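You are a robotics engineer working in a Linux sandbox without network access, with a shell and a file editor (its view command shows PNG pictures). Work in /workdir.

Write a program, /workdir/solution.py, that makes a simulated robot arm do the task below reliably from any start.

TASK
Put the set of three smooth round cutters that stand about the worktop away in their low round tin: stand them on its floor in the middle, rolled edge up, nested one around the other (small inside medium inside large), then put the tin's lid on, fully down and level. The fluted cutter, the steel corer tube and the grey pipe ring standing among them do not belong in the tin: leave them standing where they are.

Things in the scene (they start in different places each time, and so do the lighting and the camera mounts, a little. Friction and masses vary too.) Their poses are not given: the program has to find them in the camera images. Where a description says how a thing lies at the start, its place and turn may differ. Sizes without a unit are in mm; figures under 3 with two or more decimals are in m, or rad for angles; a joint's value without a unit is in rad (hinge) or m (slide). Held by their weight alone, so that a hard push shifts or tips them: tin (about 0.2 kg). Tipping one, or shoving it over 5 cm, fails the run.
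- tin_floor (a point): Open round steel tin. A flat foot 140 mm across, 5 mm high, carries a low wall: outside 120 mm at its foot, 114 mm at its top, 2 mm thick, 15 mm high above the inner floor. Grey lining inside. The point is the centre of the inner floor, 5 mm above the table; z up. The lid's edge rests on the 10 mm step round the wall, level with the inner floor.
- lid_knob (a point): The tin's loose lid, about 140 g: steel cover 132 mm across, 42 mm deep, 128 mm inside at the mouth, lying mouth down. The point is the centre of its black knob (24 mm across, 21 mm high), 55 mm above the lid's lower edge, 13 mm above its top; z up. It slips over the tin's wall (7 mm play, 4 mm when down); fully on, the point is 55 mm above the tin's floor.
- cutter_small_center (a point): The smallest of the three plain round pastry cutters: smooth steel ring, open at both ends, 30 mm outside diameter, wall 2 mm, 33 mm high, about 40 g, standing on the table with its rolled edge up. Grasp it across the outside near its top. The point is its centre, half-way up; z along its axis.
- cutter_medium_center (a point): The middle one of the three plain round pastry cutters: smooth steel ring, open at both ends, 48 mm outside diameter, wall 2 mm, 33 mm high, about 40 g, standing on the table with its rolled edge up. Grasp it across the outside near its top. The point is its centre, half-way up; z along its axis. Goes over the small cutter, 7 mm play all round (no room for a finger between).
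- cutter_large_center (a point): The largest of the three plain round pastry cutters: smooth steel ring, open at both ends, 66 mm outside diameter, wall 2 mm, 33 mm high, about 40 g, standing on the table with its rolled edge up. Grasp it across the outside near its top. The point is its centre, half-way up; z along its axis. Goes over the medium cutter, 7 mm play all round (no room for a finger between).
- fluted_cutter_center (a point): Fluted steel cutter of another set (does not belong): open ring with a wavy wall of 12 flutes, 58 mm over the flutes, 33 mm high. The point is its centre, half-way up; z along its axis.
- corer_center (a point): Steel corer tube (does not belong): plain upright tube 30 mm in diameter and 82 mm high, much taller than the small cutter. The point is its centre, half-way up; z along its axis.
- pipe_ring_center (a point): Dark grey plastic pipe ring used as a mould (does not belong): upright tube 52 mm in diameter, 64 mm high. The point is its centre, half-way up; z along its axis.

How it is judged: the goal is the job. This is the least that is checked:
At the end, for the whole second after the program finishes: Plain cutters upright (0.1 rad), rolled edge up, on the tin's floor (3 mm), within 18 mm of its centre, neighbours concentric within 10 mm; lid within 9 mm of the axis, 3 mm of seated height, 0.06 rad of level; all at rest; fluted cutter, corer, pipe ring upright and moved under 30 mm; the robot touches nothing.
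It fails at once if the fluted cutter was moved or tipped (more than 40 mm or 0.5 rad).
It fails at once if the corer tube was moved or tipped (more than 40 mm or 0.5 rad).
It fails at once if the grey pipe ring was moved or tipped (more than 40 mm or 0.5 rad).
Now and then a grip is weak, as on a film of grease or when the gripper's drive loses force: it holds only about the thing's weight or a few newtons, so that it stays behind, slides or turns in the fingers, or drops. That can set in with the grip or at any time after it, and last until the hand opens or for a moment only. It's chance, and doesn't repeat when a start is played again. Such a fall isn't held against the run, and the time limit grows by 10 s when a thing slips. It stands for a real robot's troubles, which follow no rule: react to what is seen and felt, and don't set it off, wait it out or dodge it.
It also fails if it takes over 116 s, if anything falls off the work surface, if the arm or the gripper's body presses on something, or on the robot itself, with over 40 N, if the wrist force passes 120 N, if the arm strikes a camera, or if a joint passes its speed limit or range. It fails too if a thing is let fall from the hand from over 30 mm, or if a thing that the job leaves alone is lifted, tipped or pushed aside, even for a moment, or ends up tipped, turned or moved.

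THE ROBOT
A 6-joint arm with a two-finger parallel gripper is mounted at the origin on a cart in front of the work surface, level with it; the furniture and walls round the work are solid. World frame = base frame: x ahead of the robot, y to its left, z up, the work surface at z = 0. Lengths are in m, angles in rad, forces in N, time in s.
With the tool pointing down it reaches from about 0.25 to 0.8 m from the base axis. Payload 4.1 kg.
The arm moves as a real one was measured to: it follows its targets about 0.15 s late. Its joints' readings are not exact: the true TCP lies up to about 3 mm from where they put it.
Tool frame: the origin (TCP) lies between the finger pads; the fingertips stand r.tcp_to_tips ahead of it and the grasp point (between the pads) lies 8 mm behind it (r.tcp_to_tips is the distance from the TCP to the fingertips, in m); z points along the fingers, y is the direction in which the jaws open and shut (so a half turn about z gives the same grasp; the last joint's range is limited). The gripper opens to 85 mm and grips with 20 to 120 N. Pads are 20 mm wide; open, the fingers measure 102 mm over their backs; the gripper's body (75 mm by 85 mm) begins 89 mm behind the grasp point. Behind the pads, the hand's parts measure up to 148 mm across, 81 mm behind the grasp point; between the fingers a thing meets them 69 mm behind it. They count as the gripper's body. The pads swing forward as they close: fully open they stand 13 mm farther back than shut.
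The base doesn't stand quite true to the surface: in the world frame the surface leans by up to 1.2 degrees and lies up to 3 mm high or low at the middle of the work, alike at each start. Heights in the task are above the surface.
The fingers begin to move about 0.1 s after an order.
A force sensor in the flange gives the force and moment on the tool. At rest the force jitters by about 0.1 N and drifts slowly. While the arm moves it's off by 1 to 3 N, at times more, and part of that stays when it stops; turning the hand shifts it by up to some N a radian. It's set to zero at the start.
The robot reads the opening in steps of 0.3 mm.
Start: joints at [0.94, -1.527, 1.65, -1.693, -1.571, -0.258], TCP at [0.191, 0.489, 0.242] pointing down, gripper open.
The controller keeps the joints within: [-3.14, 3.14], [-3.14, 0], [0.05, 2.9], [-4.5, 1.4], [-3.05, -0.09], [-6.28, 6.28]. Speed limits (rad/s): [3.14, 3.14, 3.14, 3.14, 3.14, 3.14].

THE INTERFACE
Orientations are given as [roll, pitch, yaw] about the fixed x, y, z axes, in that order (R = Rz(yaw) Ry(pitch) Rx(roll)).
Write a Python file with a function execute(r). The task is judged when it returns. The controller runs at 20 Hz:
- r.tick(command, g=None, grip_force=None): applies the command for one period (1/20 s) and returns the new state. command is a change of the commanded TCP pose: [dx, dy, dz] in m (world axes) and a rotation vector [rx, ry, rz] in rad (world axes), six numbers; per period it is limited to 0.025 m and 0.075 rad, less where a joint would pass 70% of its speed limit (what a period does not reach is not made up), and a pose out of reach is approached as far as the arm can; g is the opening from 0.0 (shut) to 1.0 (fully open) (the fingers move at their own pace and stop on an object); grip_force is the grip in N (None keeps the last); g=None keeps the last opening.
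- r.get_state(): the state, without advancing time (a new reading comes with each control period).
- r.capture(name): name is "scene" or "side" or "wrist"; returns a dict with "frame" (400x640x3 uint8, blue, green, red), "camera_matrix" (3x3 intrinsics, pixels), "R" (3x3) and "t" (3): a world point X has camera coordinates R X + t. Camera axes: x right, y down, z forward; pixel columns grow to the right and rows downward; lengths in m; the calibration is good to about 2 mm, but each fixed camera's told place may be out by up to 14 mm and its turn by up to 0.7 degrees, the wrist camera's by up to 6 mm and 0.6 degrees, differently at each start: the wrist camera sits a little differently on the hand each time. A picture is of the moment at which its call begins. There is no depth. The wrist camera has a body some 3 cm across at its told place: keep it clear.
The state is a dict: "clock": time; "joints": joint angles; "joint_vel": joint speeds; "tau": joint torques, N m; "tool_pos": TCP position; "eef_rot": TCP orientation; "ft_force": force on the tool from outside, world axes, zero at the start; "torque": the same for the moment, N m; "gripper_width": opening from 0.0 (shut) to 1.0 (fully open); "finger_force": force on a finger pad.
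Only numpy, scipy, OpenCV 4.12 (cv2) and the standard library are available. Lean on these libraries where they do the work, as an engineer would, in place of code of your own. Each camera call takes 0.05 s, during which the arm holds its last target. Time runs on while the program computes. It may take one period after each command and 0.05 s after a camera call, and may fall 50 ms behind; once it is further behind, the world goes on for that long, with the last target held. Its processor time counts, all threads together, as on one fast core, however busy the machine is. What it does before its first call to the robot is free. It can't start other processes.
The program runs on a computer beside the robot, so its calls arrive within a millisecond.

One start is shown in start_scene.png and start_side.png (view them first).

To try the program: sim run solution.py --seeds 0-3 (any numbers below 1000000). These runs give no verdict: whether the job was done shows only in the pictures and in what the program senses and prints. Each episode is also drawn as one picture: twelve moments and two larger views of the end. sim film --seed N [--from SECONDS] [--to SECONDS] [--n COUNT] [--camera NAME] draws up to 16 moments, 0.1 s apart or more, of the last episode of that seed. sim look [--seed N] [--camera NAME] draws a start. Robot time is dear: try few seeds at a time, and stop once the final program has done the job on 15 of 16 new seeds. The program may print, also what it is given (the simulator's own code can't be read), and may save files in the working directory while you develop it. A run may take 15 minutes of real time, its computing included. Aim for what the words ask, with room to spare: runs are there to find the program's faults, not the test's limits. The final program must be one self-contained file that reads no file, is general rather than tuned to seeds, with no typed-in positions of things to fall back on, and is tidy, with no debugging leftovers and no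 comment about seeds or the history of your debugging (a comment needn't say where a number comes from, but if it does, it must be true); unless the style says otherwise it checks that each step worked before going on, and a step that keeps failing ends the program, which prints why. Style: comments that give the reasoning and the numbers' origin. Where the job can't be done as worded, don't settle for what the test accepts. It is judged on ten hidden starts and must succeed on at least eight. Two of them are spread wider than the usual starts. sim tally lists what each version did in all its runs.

View /workdir/start_scene.png

View /workdir/start_side.png

```bash
cd /workdir; ls -la; sim --help; sim run --help; sim look --help; sim film --help; nproc; python3 -V
```

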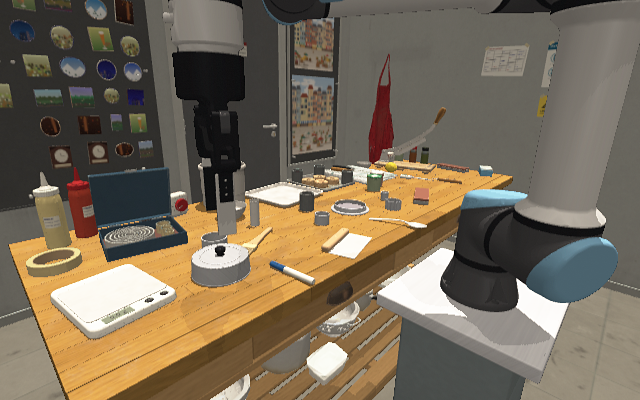

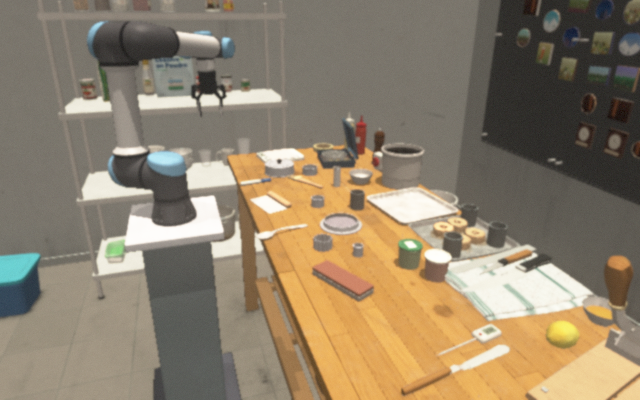

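```text
total 740
drwxr-xr-x  3 agent agent   4096 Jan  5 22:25 .
drwxr-xr-x 23 root  root    4096 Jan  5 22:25 ..
drwxr-xr-x  2 agent agent   4096 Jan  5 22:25 pics
-rw-r--r--  1 agent agent 357063 Jan  1  1970 start_scene.png
-rw-r--r--  1 agent agent 381603 Jan  1  1970 start_side.png
usage: sim [-h] {run,look,film,tally} ...

positional arguments:
  {run,look,film,tally}

options:
  -h, --help            show this help message and exit
usage: sim run [-h] [--seeds SEEDS] [--film] program

positional arguments:
  program

options:
  -h, --help     show this help message and exit
  --seeds SEEDS
  --film
usage: sim look [-h] [--seed SEED] [--camera CAMERA]

options:
  -h, --help       show this help message and exit
  --seed SEED
  --camera CAMERA
usage: sim film [-h] [--seed SEED] [--from START] [--to STOP] [--n N]
                [--camera CAMERA]

options:
  -h, --help       show this help message and exit
  --seed SEED
  --from START
  --to STOP
  --n N
  --camera CAMERA
4
Python 3.13.15
```

```bash
cd /workdir; for s in 0 1 2 3; do sim look --seed $s; done; sim look --seed 0 --camera wrist; ls -la pics; python3 -c "import cv2,scipy,numpy;print(cv2.__version__,scipy.__version__,numpy.__version__)"; python3 -c "import matplotlib"
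```

```text
picture: /workdir/pics/look_1.png
picture: /workdir/pics/look_2.png
picture: /workdir/pics/look_3.png
picture: /workdir/pics/look_4.png
picture: /workdir/pics/look_5.png
total 1760
drwxr-xr-x 2 agent agent   4096 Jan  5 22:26 .
drwxr-xr-x 3 agent agent   4096 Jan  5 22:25 ..
-rw-r--r-- 1 agent agent 352672 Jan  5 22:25 look_1.png
-rw-r--r-- 1 agent agent 361221 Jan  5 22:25 look_2.png
-rw-r--r-- 1 agent agent 369651 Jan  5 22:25 look_3.png
-rw-r--r-- 1 agent agent 356484 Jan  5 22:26 look_4.png
-rw-r--r-- 1 agent agent 337797 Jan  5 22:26 look_5.png
4.12.0 1.16.1 2.3.5
Traceback (most recent call last):
  File "<string>", line 1, in <module>
    import matplotlib
ModuleNotFoundError: No module named 'matplotlib'
```

```bash
cd /workdir; python3 -c "
import cv2,numpy as np
im=[cv2.imread(f'pics/look_{i}.png') for i in range(1,6)]
print([i.shape for i in im])
im.append(im[0]*0)
cv2.imwrite('m.png',np.vstack([np.hstack(im[i:i+2]) for i in (0,2,4)]))"
```

View /workdir/m.png

```text
[(400, 640, 3), (400, 640, 3), (400, 640, 3), (400, 640, 3), (400, 640, 3)]
```

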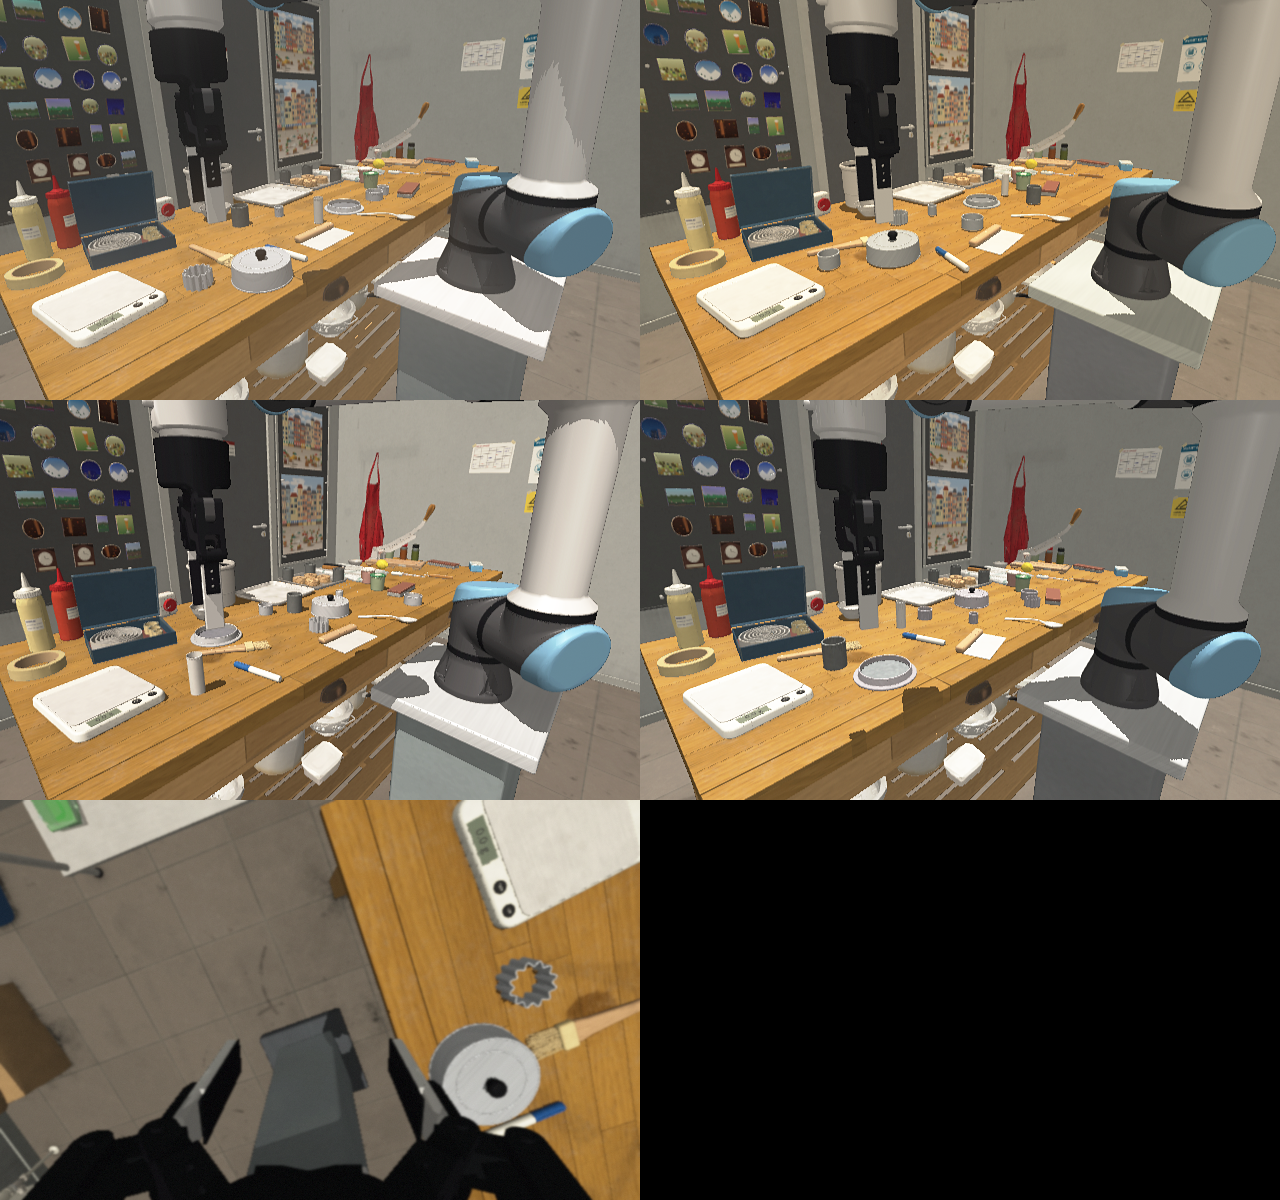

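```bash
cd /workdir; mkdir -p data; cat > probe.py <<'E'
import numpy as np, cv2, pickle, time
from scipy.spatial.transform import Rotation as Ro
def execute(r):
    np.set_printoptions(precision=4,suppress=True)
    s=r.get_state(); print(s, r.tcp_to_tips, [a for a in dir(r) if not a.startswith('_')])
    Rt=Ro.from_euler('xyz',s['eef_rot']).as_matrix()
    print(Rt)
    for n in ('scene','side','wrist'):
        c=r.capture(n); R=np.array(c['R']);t=np.array(c['t'])
        print(n,c.keys(),np.array(c['camera_matrix']),R,-R.T@t)
    print('cam in tool',Rt.T@R.T,Rt.T@(-R.T@t-s['tool_pos']))
E
sim run probe.py --seeds 0
```

```text
seed 0: ran (1.45 s)
  peaks (forces smoothed over 0.04 s; joint_speed as a share of its limit): {'wrist_N': 0.02, 'joint_speed': 0.0}
  printed:
    {'clock': 0.0, 'joints': array([ 0.9399, -1.5271,  1.6496, -1.6932, -1.5708, -0.2581]), 'joint_vel': array([ 0.0007, -0.0004, -0.0019, -0.0004, -0.0016,  0.0004]), 'tau': array([ -0.45  , -24.5511, -22.9783,  -2.5585,  -0.0294,   0.0121]), 'tool_pos': array([0.1912, 0.4889, 0.2422]), 'eef_rot': array([-3.1416,  0.0001,  1.198 ]), 'ft_force': array([0., 0., 0.]), 'torque': array([-0.0001, -0.0012,  0.0007]), 'finger_force': 0.0, 'gripper_width': 1.0016861826697891} 0.011 ['MotionError', 'capture', 'get_state', 'tcp_to_tips', 'tick']
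    [[ 0.3642  0.9313 -0.0001]
     [ 0.9313 -0.3642 -0.0001]
     [-0.0001 -0.     -1.    ]]
    scene dict_keys(['frame', 'camera_matrix', 'R', 't']) [[332.9201   0.     315.4903]
     [  0.     332.9201 199.8064]
     [  0.       0.       1.    ]] [[-0.7608 -0.6487 -0.0201]
     [-0.1847  0.2462 -0.9515]
     [ 0.6221 -0.7202 -0.3071]] [-0.1646  0.6843  0.3837]
    side dict_keys(['frame', 'camera_matrix', 'R', 't']) [[443.0088   0.     316.6101]
     [  0.     443.0088 185.6252]
     [  0.       0.       1.    ]] [[ 0.9451 -0.3235 -0.0456]
     [-0.1553 -0.322  -0.9339]
     [ 0.2874  0.8898 -0.3546]] [ 0.0517 -1.4765  0.6288]
    wrist dict_keys(['frame', 'camera_matrix', 'R', 't']) [[326.3304   0.     323.1933]
     [  0.     326.3304 195.3569]
     [  0.       0.       1.    ]] [[ 0.9312 -0.3644 -0.0009]
     [-0.3511 -0.8979  0.2654]
     [-0.0975 -0.2469 -0.9641]] [0.2267 0.5602 0.4197]
    cam in tool [[-0.0002 -0.9642 -0.2653]
     [ 1.      0.     -0.0009]
     [ 0.0009 -0.2653  0.9642]] [ 0.0793  0.0071 -0.1776]
1 run
```

```bash
cd /workdir; cat > probe.py <<'E'
import numpy as np, cv2, pickle, time, os
from scipy.spatial.transform import Rotation as Ro
def execute(r):
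    np.set_printoptions(precision=4,suppress=True)
    s=r.get_state()
    P=np.array(s['tool_pos']); Q=Ro.from_euler('xyz',s['eef_rot'])
    out=[];log=[]
    def cap(n='wrist'):
        s=r.get_state(); c=r.capture(n); c['s']=s; c['n']=n; out.append(c)
    def move(p,yaw,T):
        nonlocal P,Q
        q=Ro.from_euler('xyz',[np.pi,0,yaw]); d=np.r_[np.array(p)-P,(q*Q.inv()).as_rotvec()]
        n=int(T*20); u=np.linspace(0,1,n+1); u=u*u*(3-2*u)
        for i,k in enumerate(np.diff(u)):
            s=r.tick(d*k); log.append((P+d[:3]*u[i+1],s))
        P=np.array(p);Q=q
        for i in range(8): log.append((P,r.tick(np.zeros(6))))
    cap('scene');cap('side');cap()
    move([.55,.38,.27],0,1.5);cap()
    for y in (.13,-.12,-.37):
        move([.55,y,.27],0,.9);cap()
    pickle.dump((out,log),open('data/s_%d.pkl'%(time.time()*1000%1e9),'wb'))
    for p,s in log[-26:]: print(round(s['clock'],2),p,(s['tool_pos']-p)*1000,s['ft_force'])
E
sim run probe.py --seeds 0-3 | head -60; ls data
```

```text
seed 0: ran (7.45 s)
  peaks (forces smoothed over 0.04 s; joint_speed as a share of its limit): {'wrist_N': 1.63, 'joint_speed': 0.23}
  printed:
    4.85 [ 0.55   -0.1222  0.27  ] [-0.0012  2.232  -0.0034] [ 3.4945 -3.5541 -0.3429]
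    4.9 [ 0.55   -0.1286  0.27  ] [0.0009 8.0464 0.0114] [ 3.6074 -2.5288 -0.3813]
    4.95 [ 0.55   -0.1385  0.27  ] [ 0.0208 15.9304  0.055 ] [ 3.8045 -1.8447 -0.6559]
    5.0 [ 0.55   -0.1516  0.27  ] [ 0.0602 24.3906  0.1068] [ 3.6738 -2.1696 -0.3492]
    5.05 [ 0.55   -0.1672  0.27  ] [ 0.1546 32.4929  0.0719] [ 3.6781 -2.228  -0.471 ]
    5.1 [ 0.55   -0.1848  0.27  ] [ 0.2813 39.7061  0.1568] [ 2.5973 -1.9066 -0.9545]
    5.15 [ 0.55  -0.204  0.27 ] [ 0.4294 45.7683  0.2018] [ 1.7635 -2.6777 -0.8248]
    5.2 [ 0.55   -0.2243  0.27  ] [ 0.5958 50.5382  0.2358] [ 3.7742 -3.1442 -1.3645]
    5.25 [ 0.55  -0.245  0.27 ] [ 0.7544 53.94    0.261 ] [ 3.296  -4.9168  0.153 ]
    5.3 [ 0.55   -0.2657  0.27  ] [ 0.892  55.9359  0.2846] [ 4.7191 -3.052  -1.1319]
    5.35 [ 0.55  -0.286  0.27 ] [ 0.9987 56.5072  0.3033] [ 4.0662 -3.2024  1.0169]
    5.4 [ 0.55   -0.3052  0.27  ] [ 1.0541 55.6269  0.3192] [ 2.8852 -2.9814 -1.7238]
    5.45 [ 0.55   -0.3228  0.27  ] [ 1.0635 53.3073  0.311 ] [ 3.2052 -3.4713  0.2452]
    5.5 [ 0.55   -0.3384  0.27  ] [ 1.0152 49.5377  0.2986] [ 2.8601 -4.5285 -0.4501]
    5.55 [ 0.55   -0.3515  0.27  ] [ 0.9181 44.3213  0.2546] [ 3.7309 -3.486   1.3181]
    5.6 [ 0.55   -0.3614  0.27  ] [ 0.7696 37.6526  0.1826] [ 3.386  -4.1564  0.2845]
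    5.65 [ 0.55   -0.3678  0.27  ] [ 0.5896 29.5559  0.0863] [ 3.0079 -4.9323  0.5091]
    5.7 [ 0.55 -0.37  0.27] [ 0.3887 20.0266 -0.0351] [ 3.835  -5.29   -0.1717]
    5.75 [ 0.55 -0.37  0.27] [ 0.1908 11.4366 -0.1633] [ 3.8906 -5.2515  0.0563]
    5.8 [ 0.55 -0.37  0.27] [ 0.0381  6.0469 -0.2586] [ 3.6191 -4.4767 -0.4991]
    5.85 [ 0.55 -0.37  0.27] [-0.0331  3.0942 -0.2034] [ 3.9672 -4.0083 -0.5563]
    5.9 [ 0.55 -0.37  0.27] [-0.0511  1.5543 -0.1945] [ 3.8325 -4.3435  0.0229]
    5.95 [ 0.55 -0.37  0.27] [-0.0422  0.7779 -0.1421] [ 4.2747 -4.037  -0.3773]
    6.0 [ 0.55 -0.37  0.27] [-0.0124  0.3745 -0.0886] [ 4.3359 -3.5329 -0.0108]
    6.05 [ 0.55 -0.37  0.27] [-0.0161  0.1892 -0.0548] [ 3.7168 -3.6328 -0.1807]
    6.1 [ 0.55 -0.37  0.27] [-0.0134  0.0973 -0.032 ] [ 3.8742 -3.0273 -0.307 ]
seed 1: ran (7.45 s)
  peaks (forces smoothed over 0.04 s; joint_speed as a share of its limit): {'wrist_N': 1.63, 'joint_speed': 0.23}
  printed:
    4.85 [ 0.55   -0.1222  0.27  ] [-0.0012  2.232  -0.0034] [-3.4103  0.8796  0.0475]
    4.9 [ 0.55   -0.1286  0.27  ] [0.0043 8.0448 0.0173] [-3.896   1.4136  0.3984]
    4.95 [ 0.55   -0.1385  0.27  ] [ 0.0208 15.9304  0.055 ] [-3.6476  1.1083 -0.2802]
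    5.0 [ 0.55   -0.1516  0.27  ] [ 0.0602 24.3906  0.1068] [-4.3425  1.386   0.3875]
    5.05 [ 0.55   -0.1672  0.27  ] [ 0.1579 32.4912  0.0778] [-4.4401  1.9852 -0.109 ]
    5.1 [ 0.55   -0.1848  0.27  ] [ 0.2813 39.7061  0.1568] [-3.0949  2.7132 -0.1067]
    5.15 [ 0.55  -0.204  0.27 ] [ 0.4294 45.7683  0.2018] [-3.654   1.3842  0.5521]
    5.2 [ 0.55   -0.2243  0.27  ] [ 0.5958 50.5382  0.2358] [-3.5509  1.8675  0.0868]
    5.25 [ 0.55  -0.245  0.27 ] [ 0.7544 53.94    0.261 ] [-3.792   1.8299 -1.3356]
    5.3 [ 0.55   -0.2657  0.27  ] [ 0.892  55.9359  0.2846] [-4.0709  0.4109  0.5075]
    5.35 [ 0.55  -0.286  0.27 ] [ 0.9949 56.5014  0.3102] [-3.7164 -0.7993  0.0358]
    5.4 [ 0.55   -0.3052  0.27  ] [ 1.0563 55.6297  0.3192] [-3.8649 -0.4219 -0.2353]
    5.45 [ 0.55   -0.3228  0.27  ] [ 1.0625 53.3081  0.3182] [-3.2681 -0.0461 -0.4595]
    5.5 [ 0.55   -0.3384  0.27  ] [ 1.0152 49.5377  0.2986] [-3.6511 -0.9682 -0.0001]
    5.55 [ 0.55   -0.3515  0.27  ] [ 0.919  44.3205  0.2472] [-2.8806 -0.5755  0.4584]
    5.6 [ 0.55   -0.3614  0.27  ] [ 0.7735 37.6592  0.1826] [-4.17    0.4167 -0.656 ]
    5.65 [ 0.55   -0.3678  0.27  ] [ 0.592  29.5585  0.0863] [-3.0206 -0.5663 -1.2915]
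    5.7 [ 0.55 -0.37  0.27] [ 0.3887 20.0266 -0.0351] [-3.957  -1.7672 -0.4087]
    5.75 [ 0.55 -0.37  0.27] [ 0.1934 11.4391 -0.1633] [-3.1154 -0.4237 -0.2527]
    5.8 [ 0.55 -0.37  0.27] [ 0.04    6.0561 -0.2598] [-3.3724 -0.993  -0.2944]
    5.85 [ 0.55 -0.37  0.27] [-0.0331  3.0942 -0.2034] [-3.7836 -0.3623 -0.188 ]
    5.9 [ 0.55 -0.37  0.27] [-0.0511  1.5543 -0.1945] [-3.9973  0.5635 -0.0674]
    5.95 [ 0.55 -0.37  0.27] [-0.0422  0.7779 -0.1421] [-4.195   0.8173 -0.3016]
    6.0 [ 0.55 -0.37  0.27] [-0.0132  0.3754 -0.0808] [-4.7342  0.2468  0.1557]
    6.05 [ 0.55 -0.37  0.27] [-0.0161  0.1892 -0.0548] [-3.9351  0.7865  0.0495]
    6.1 [ 0.55 -0.37  0.27] [-0.0109  0.0948 -0.0308] [-4.1332  0.7816  0.3568]
seed 2: ran (7.45 s)
  peaks (forces smoothed over 0.04 s; joint_speed as a share of its limit): {'wrist_N': 1.63, 'joint_speed': 0.23}
s_188125299.pkl
s_188126243.pkl
s_188127426.pkl
s_188127530.pkl
```

```bash
cd /workdir; python3 -c "
import cv2,numpy as np,pickle,glob
for k,f in enumerate(sorted(glob.glob('data/s_*'))):
  o,_=pickle.load(open(f,'rb')); im=[c['frame'] for c in o[3:]]
  print(o[3]['camera_matrix'])
  cv2.imwrite(f'm{k}.png',cv2.resize(np.vstack([np.hstack(im[i:i+2]) for i in (0,2)]),None,fx=1.5,fy=1.5,interpolation=cv2.INTER_CUBIC))"
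```

View /workdir/m0.png

View /workdir/m2.png

```text
[[326.33038544   0.         323.19333895]
 [  0.         326.33038544 195.35693256]
 [  0.           0.           1.        ]]
[[326.33038544   0.         323.19333895]
 [  0.         326.33038544 195.35693256]
 [  0.           0.           1.        ]]
[[326.33038544   0.         323.19333895]
 [  0.         326.33038544 195.35693256]
 [  0.           0.           1.        ]]
[[326.33038544   0.         323.19333895]
 [  0.         326.33038544 195.35693256]
 [  0.           0.           1.        ]]
```

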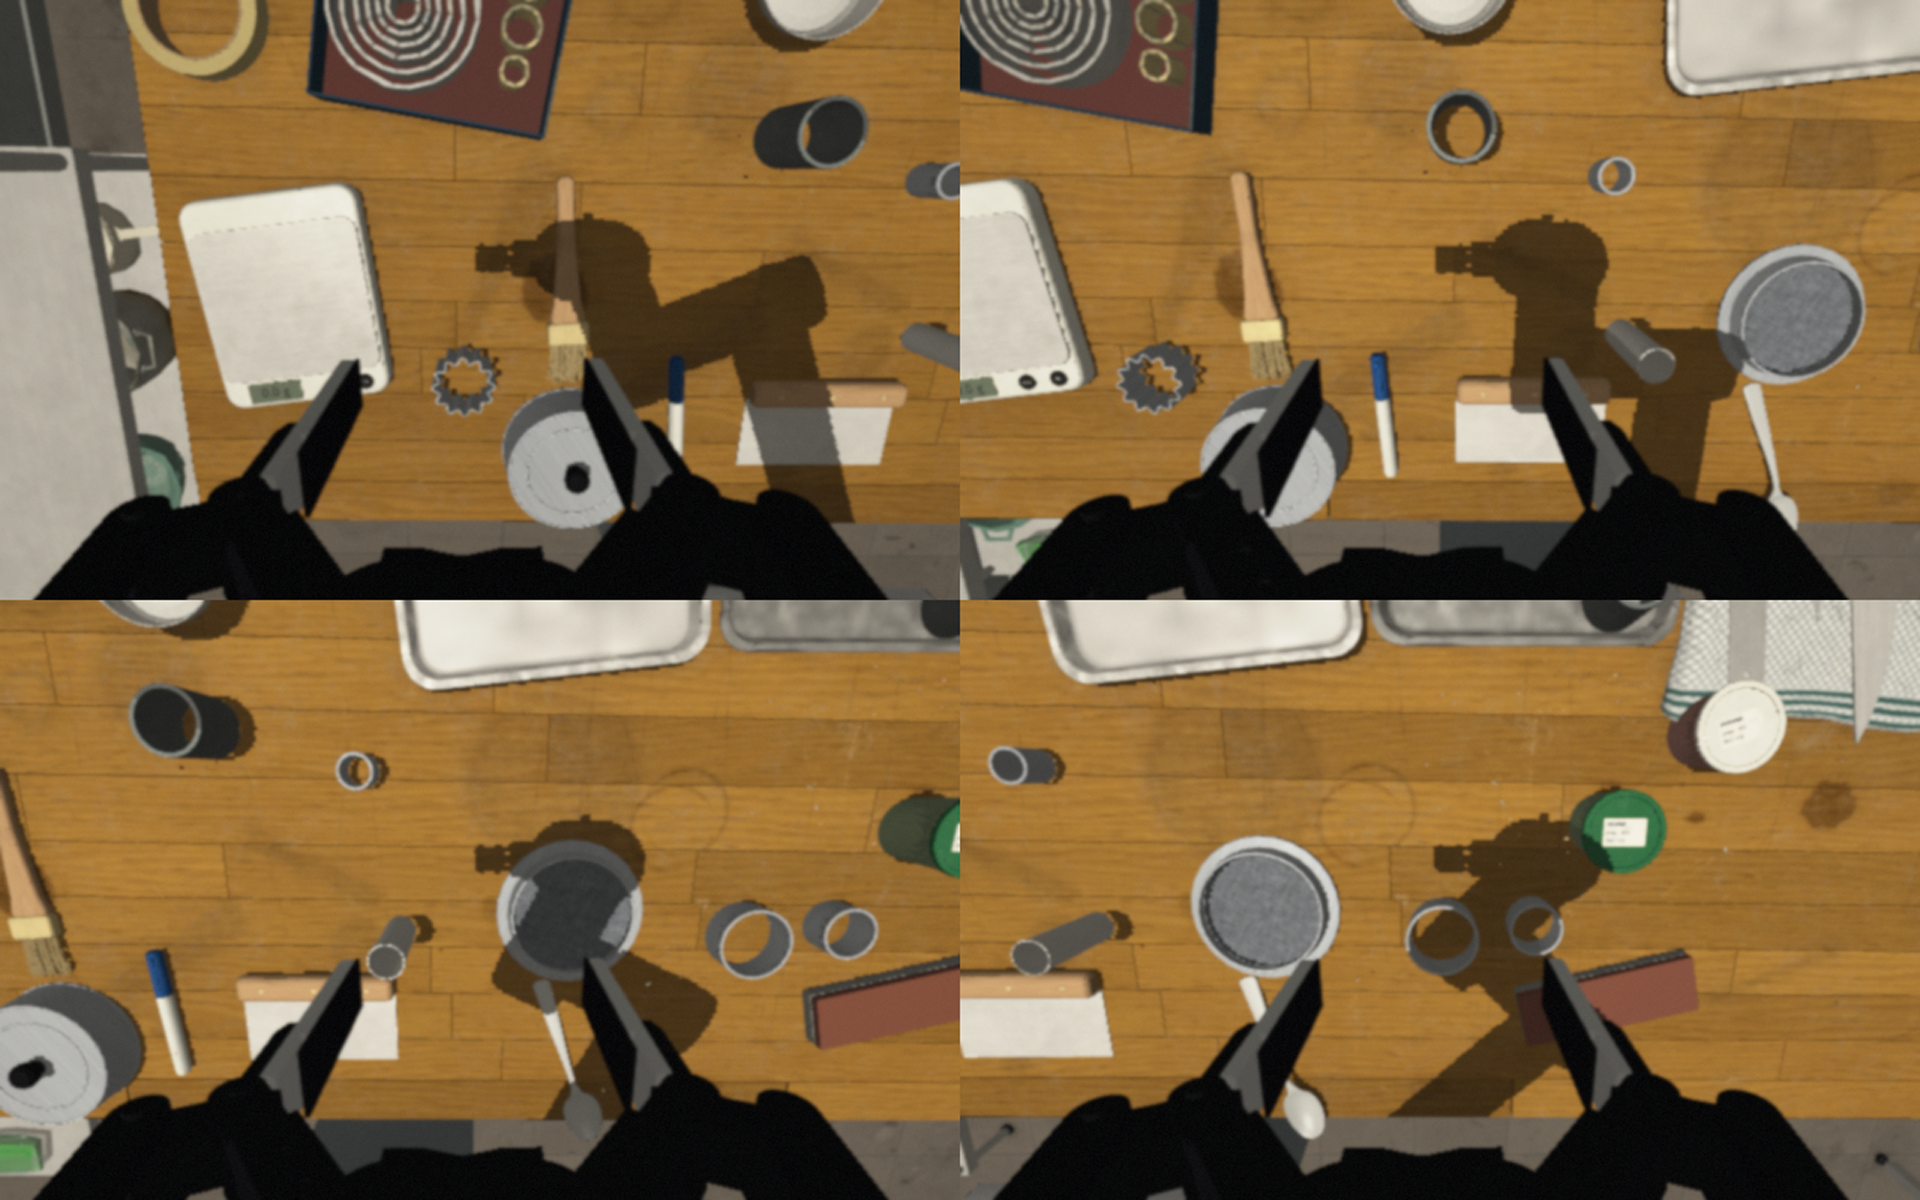

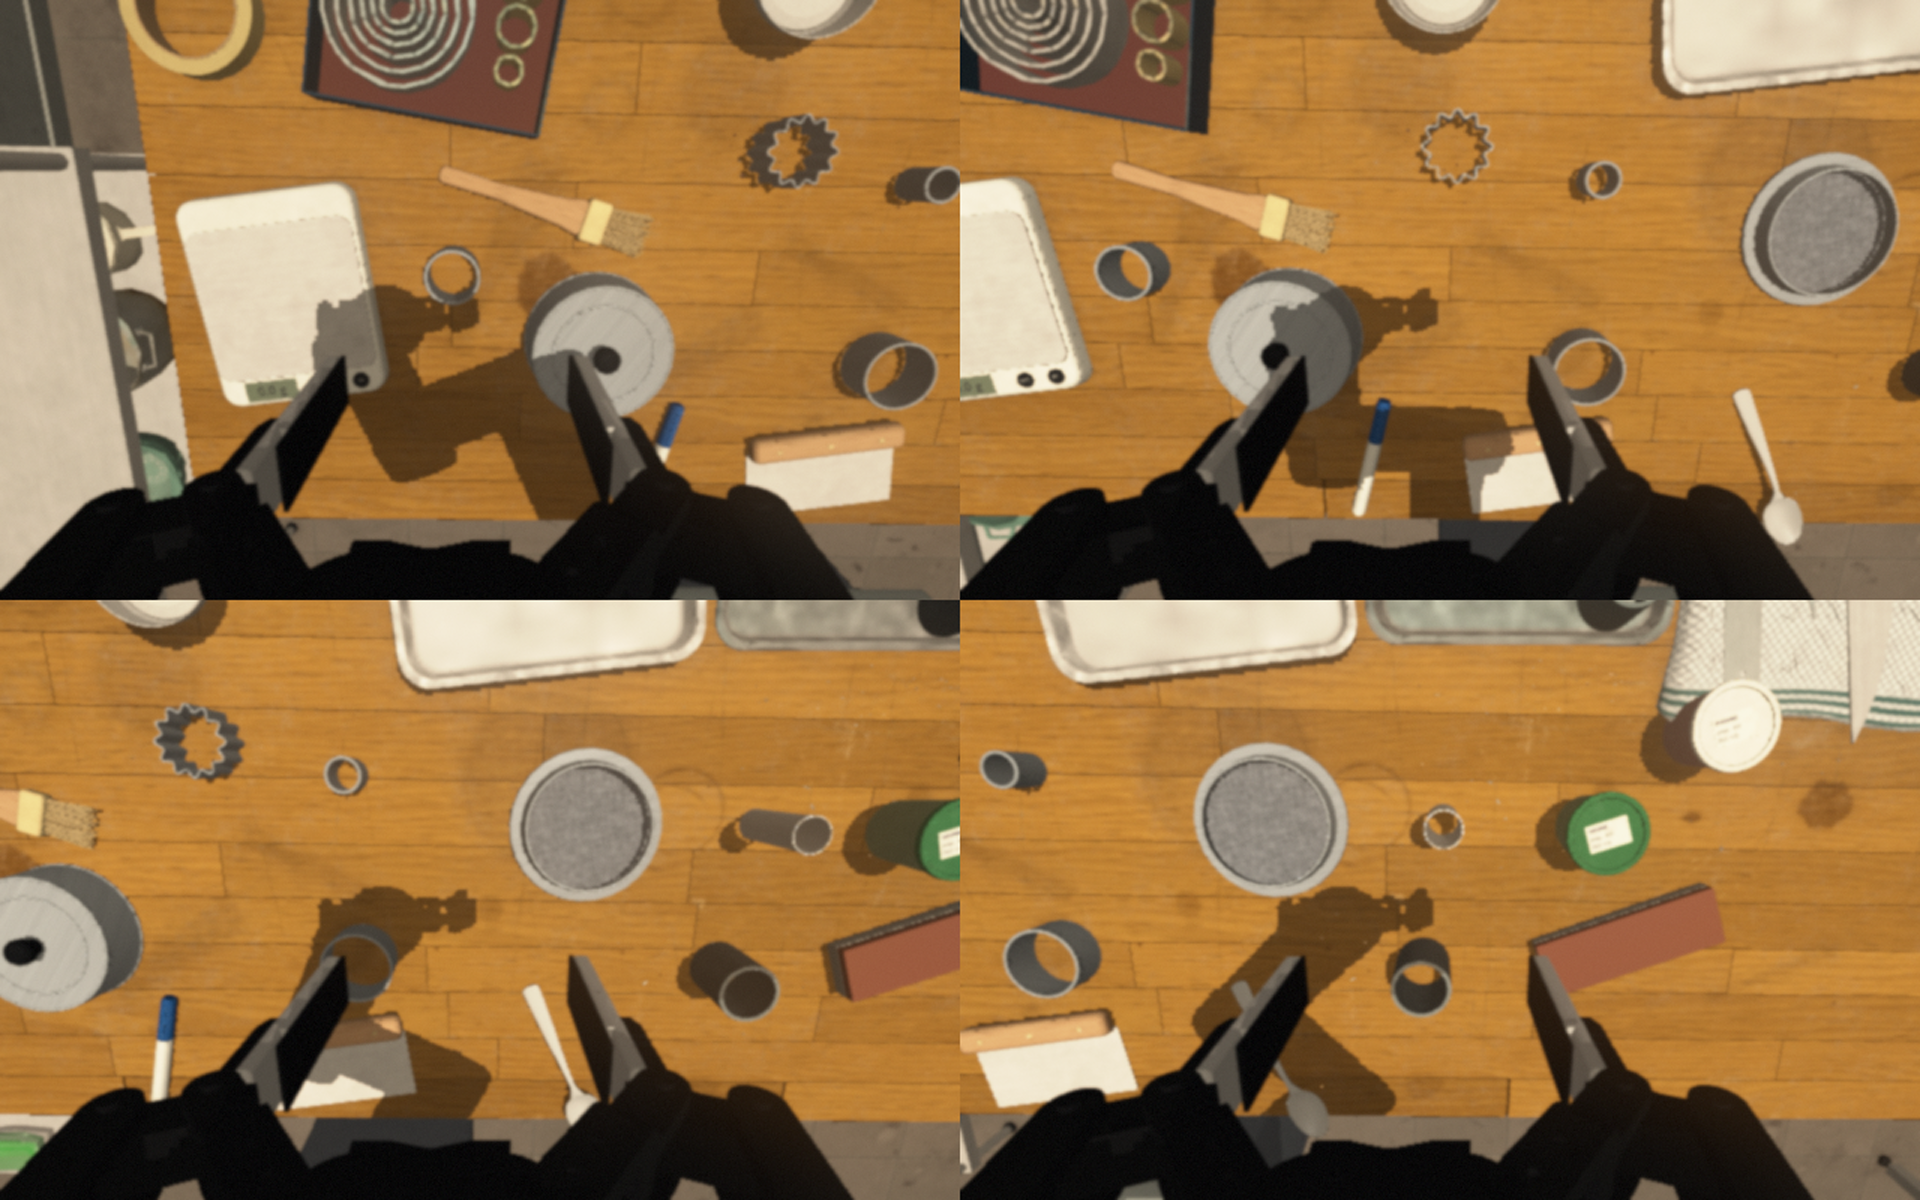

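```bash
cd /workdir; cat > t1.py <<'E'
import cv2,numpy as np,pickle,glob
from scipy.spatial.transform import Rotation as Ro
np.set_printoptions(precision=4,suppress=True)
rows=[];ch=[]
for k,f in enumerate(sorted(glob.glob('data/s_*'))):
  o,_=pickle.load(open(f,'rb'))
  for c in (o[2],o[6]):
    s=c['s'];Rt=Ro.from_euler('xyz',s['eef_rot']).as_matrix();R=c['R'];t=c['t']
    print(k,Ro.from_matrix(Rt.T@R.T).as_euler('xyz',degrees=True),Rt.T@(-R.T@t-s['tool_pos']))
  im=np.array([c['frame'] for c in o[3:]]).astype(np.float32)
  w=(im[...,2]-im[...,0])/(im[...,2]+im[...,0]+10)
  ch.append(np.clip(w[2]*300+30,0,255).astype(np.uint8))
  i=(im[...,2]-im[...,0]).argmax(0); best=np.take_along_axis(im,i[None,...,None],0)[0].astype(np.uint8)
  z=cv2.resize(best[220:350,170:450],None,fx=3.4,fy=3.4,interpolation=cv2.INTER_NEAREST)
  for sy in(-1,1):
   for sx in (-1,1):
    X=s['tool_pos']+Rt@[.011*sx,.0425*sy,-.002];u=c['camera_matrix']@(R@X+t);u=u[:2]/u[2]
    cv2.circle(z,tuple(((u-[170,220]+.5)*3.4).astype(int)),2,(0,255,0),-1)
  rows.append(z)
cv2.imwrite('m.png',np.vstack([np.hstack(rows[:2]),np.hstack(rows[2:])]))
cv2.imwrite('m1.png',np.vstack([np.hstack(ch[:2]),np.hstack(ch[2:])]))
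E
python3 t1.py
```

View /workdir/m.png

View /workdir/m1.png

```text
0 [-15.3857  -0.0496  90.0107] [ 0.0793  0.0071 -0.1776]
0 [-15.3857  -0.0496  90.0109] [ 0.0793  0.0071 -0.1776]
1 [-15.3857  -0.0496  90.0107] [ 0.0793  0.0071 -0.1776]
1 [-15.3862  -0.0501  90.0109] [ 0.0793  0.0071 -0.1776]
2 [-15.3857  -0.0496  90.0107] [ 0.0793  0.0071 -0.1776]
2 [-15.3862  -0.0501  90.0109] [ 0.0793  0.0071 -0.1776]
3 [-15.3857  -0.0496  90.0107] [ 0.0793  0.0071 -0.1776]
3 [-15.3862  -0.0501  90.0109] [ 0.0793  0.0071 -0.1776]
```

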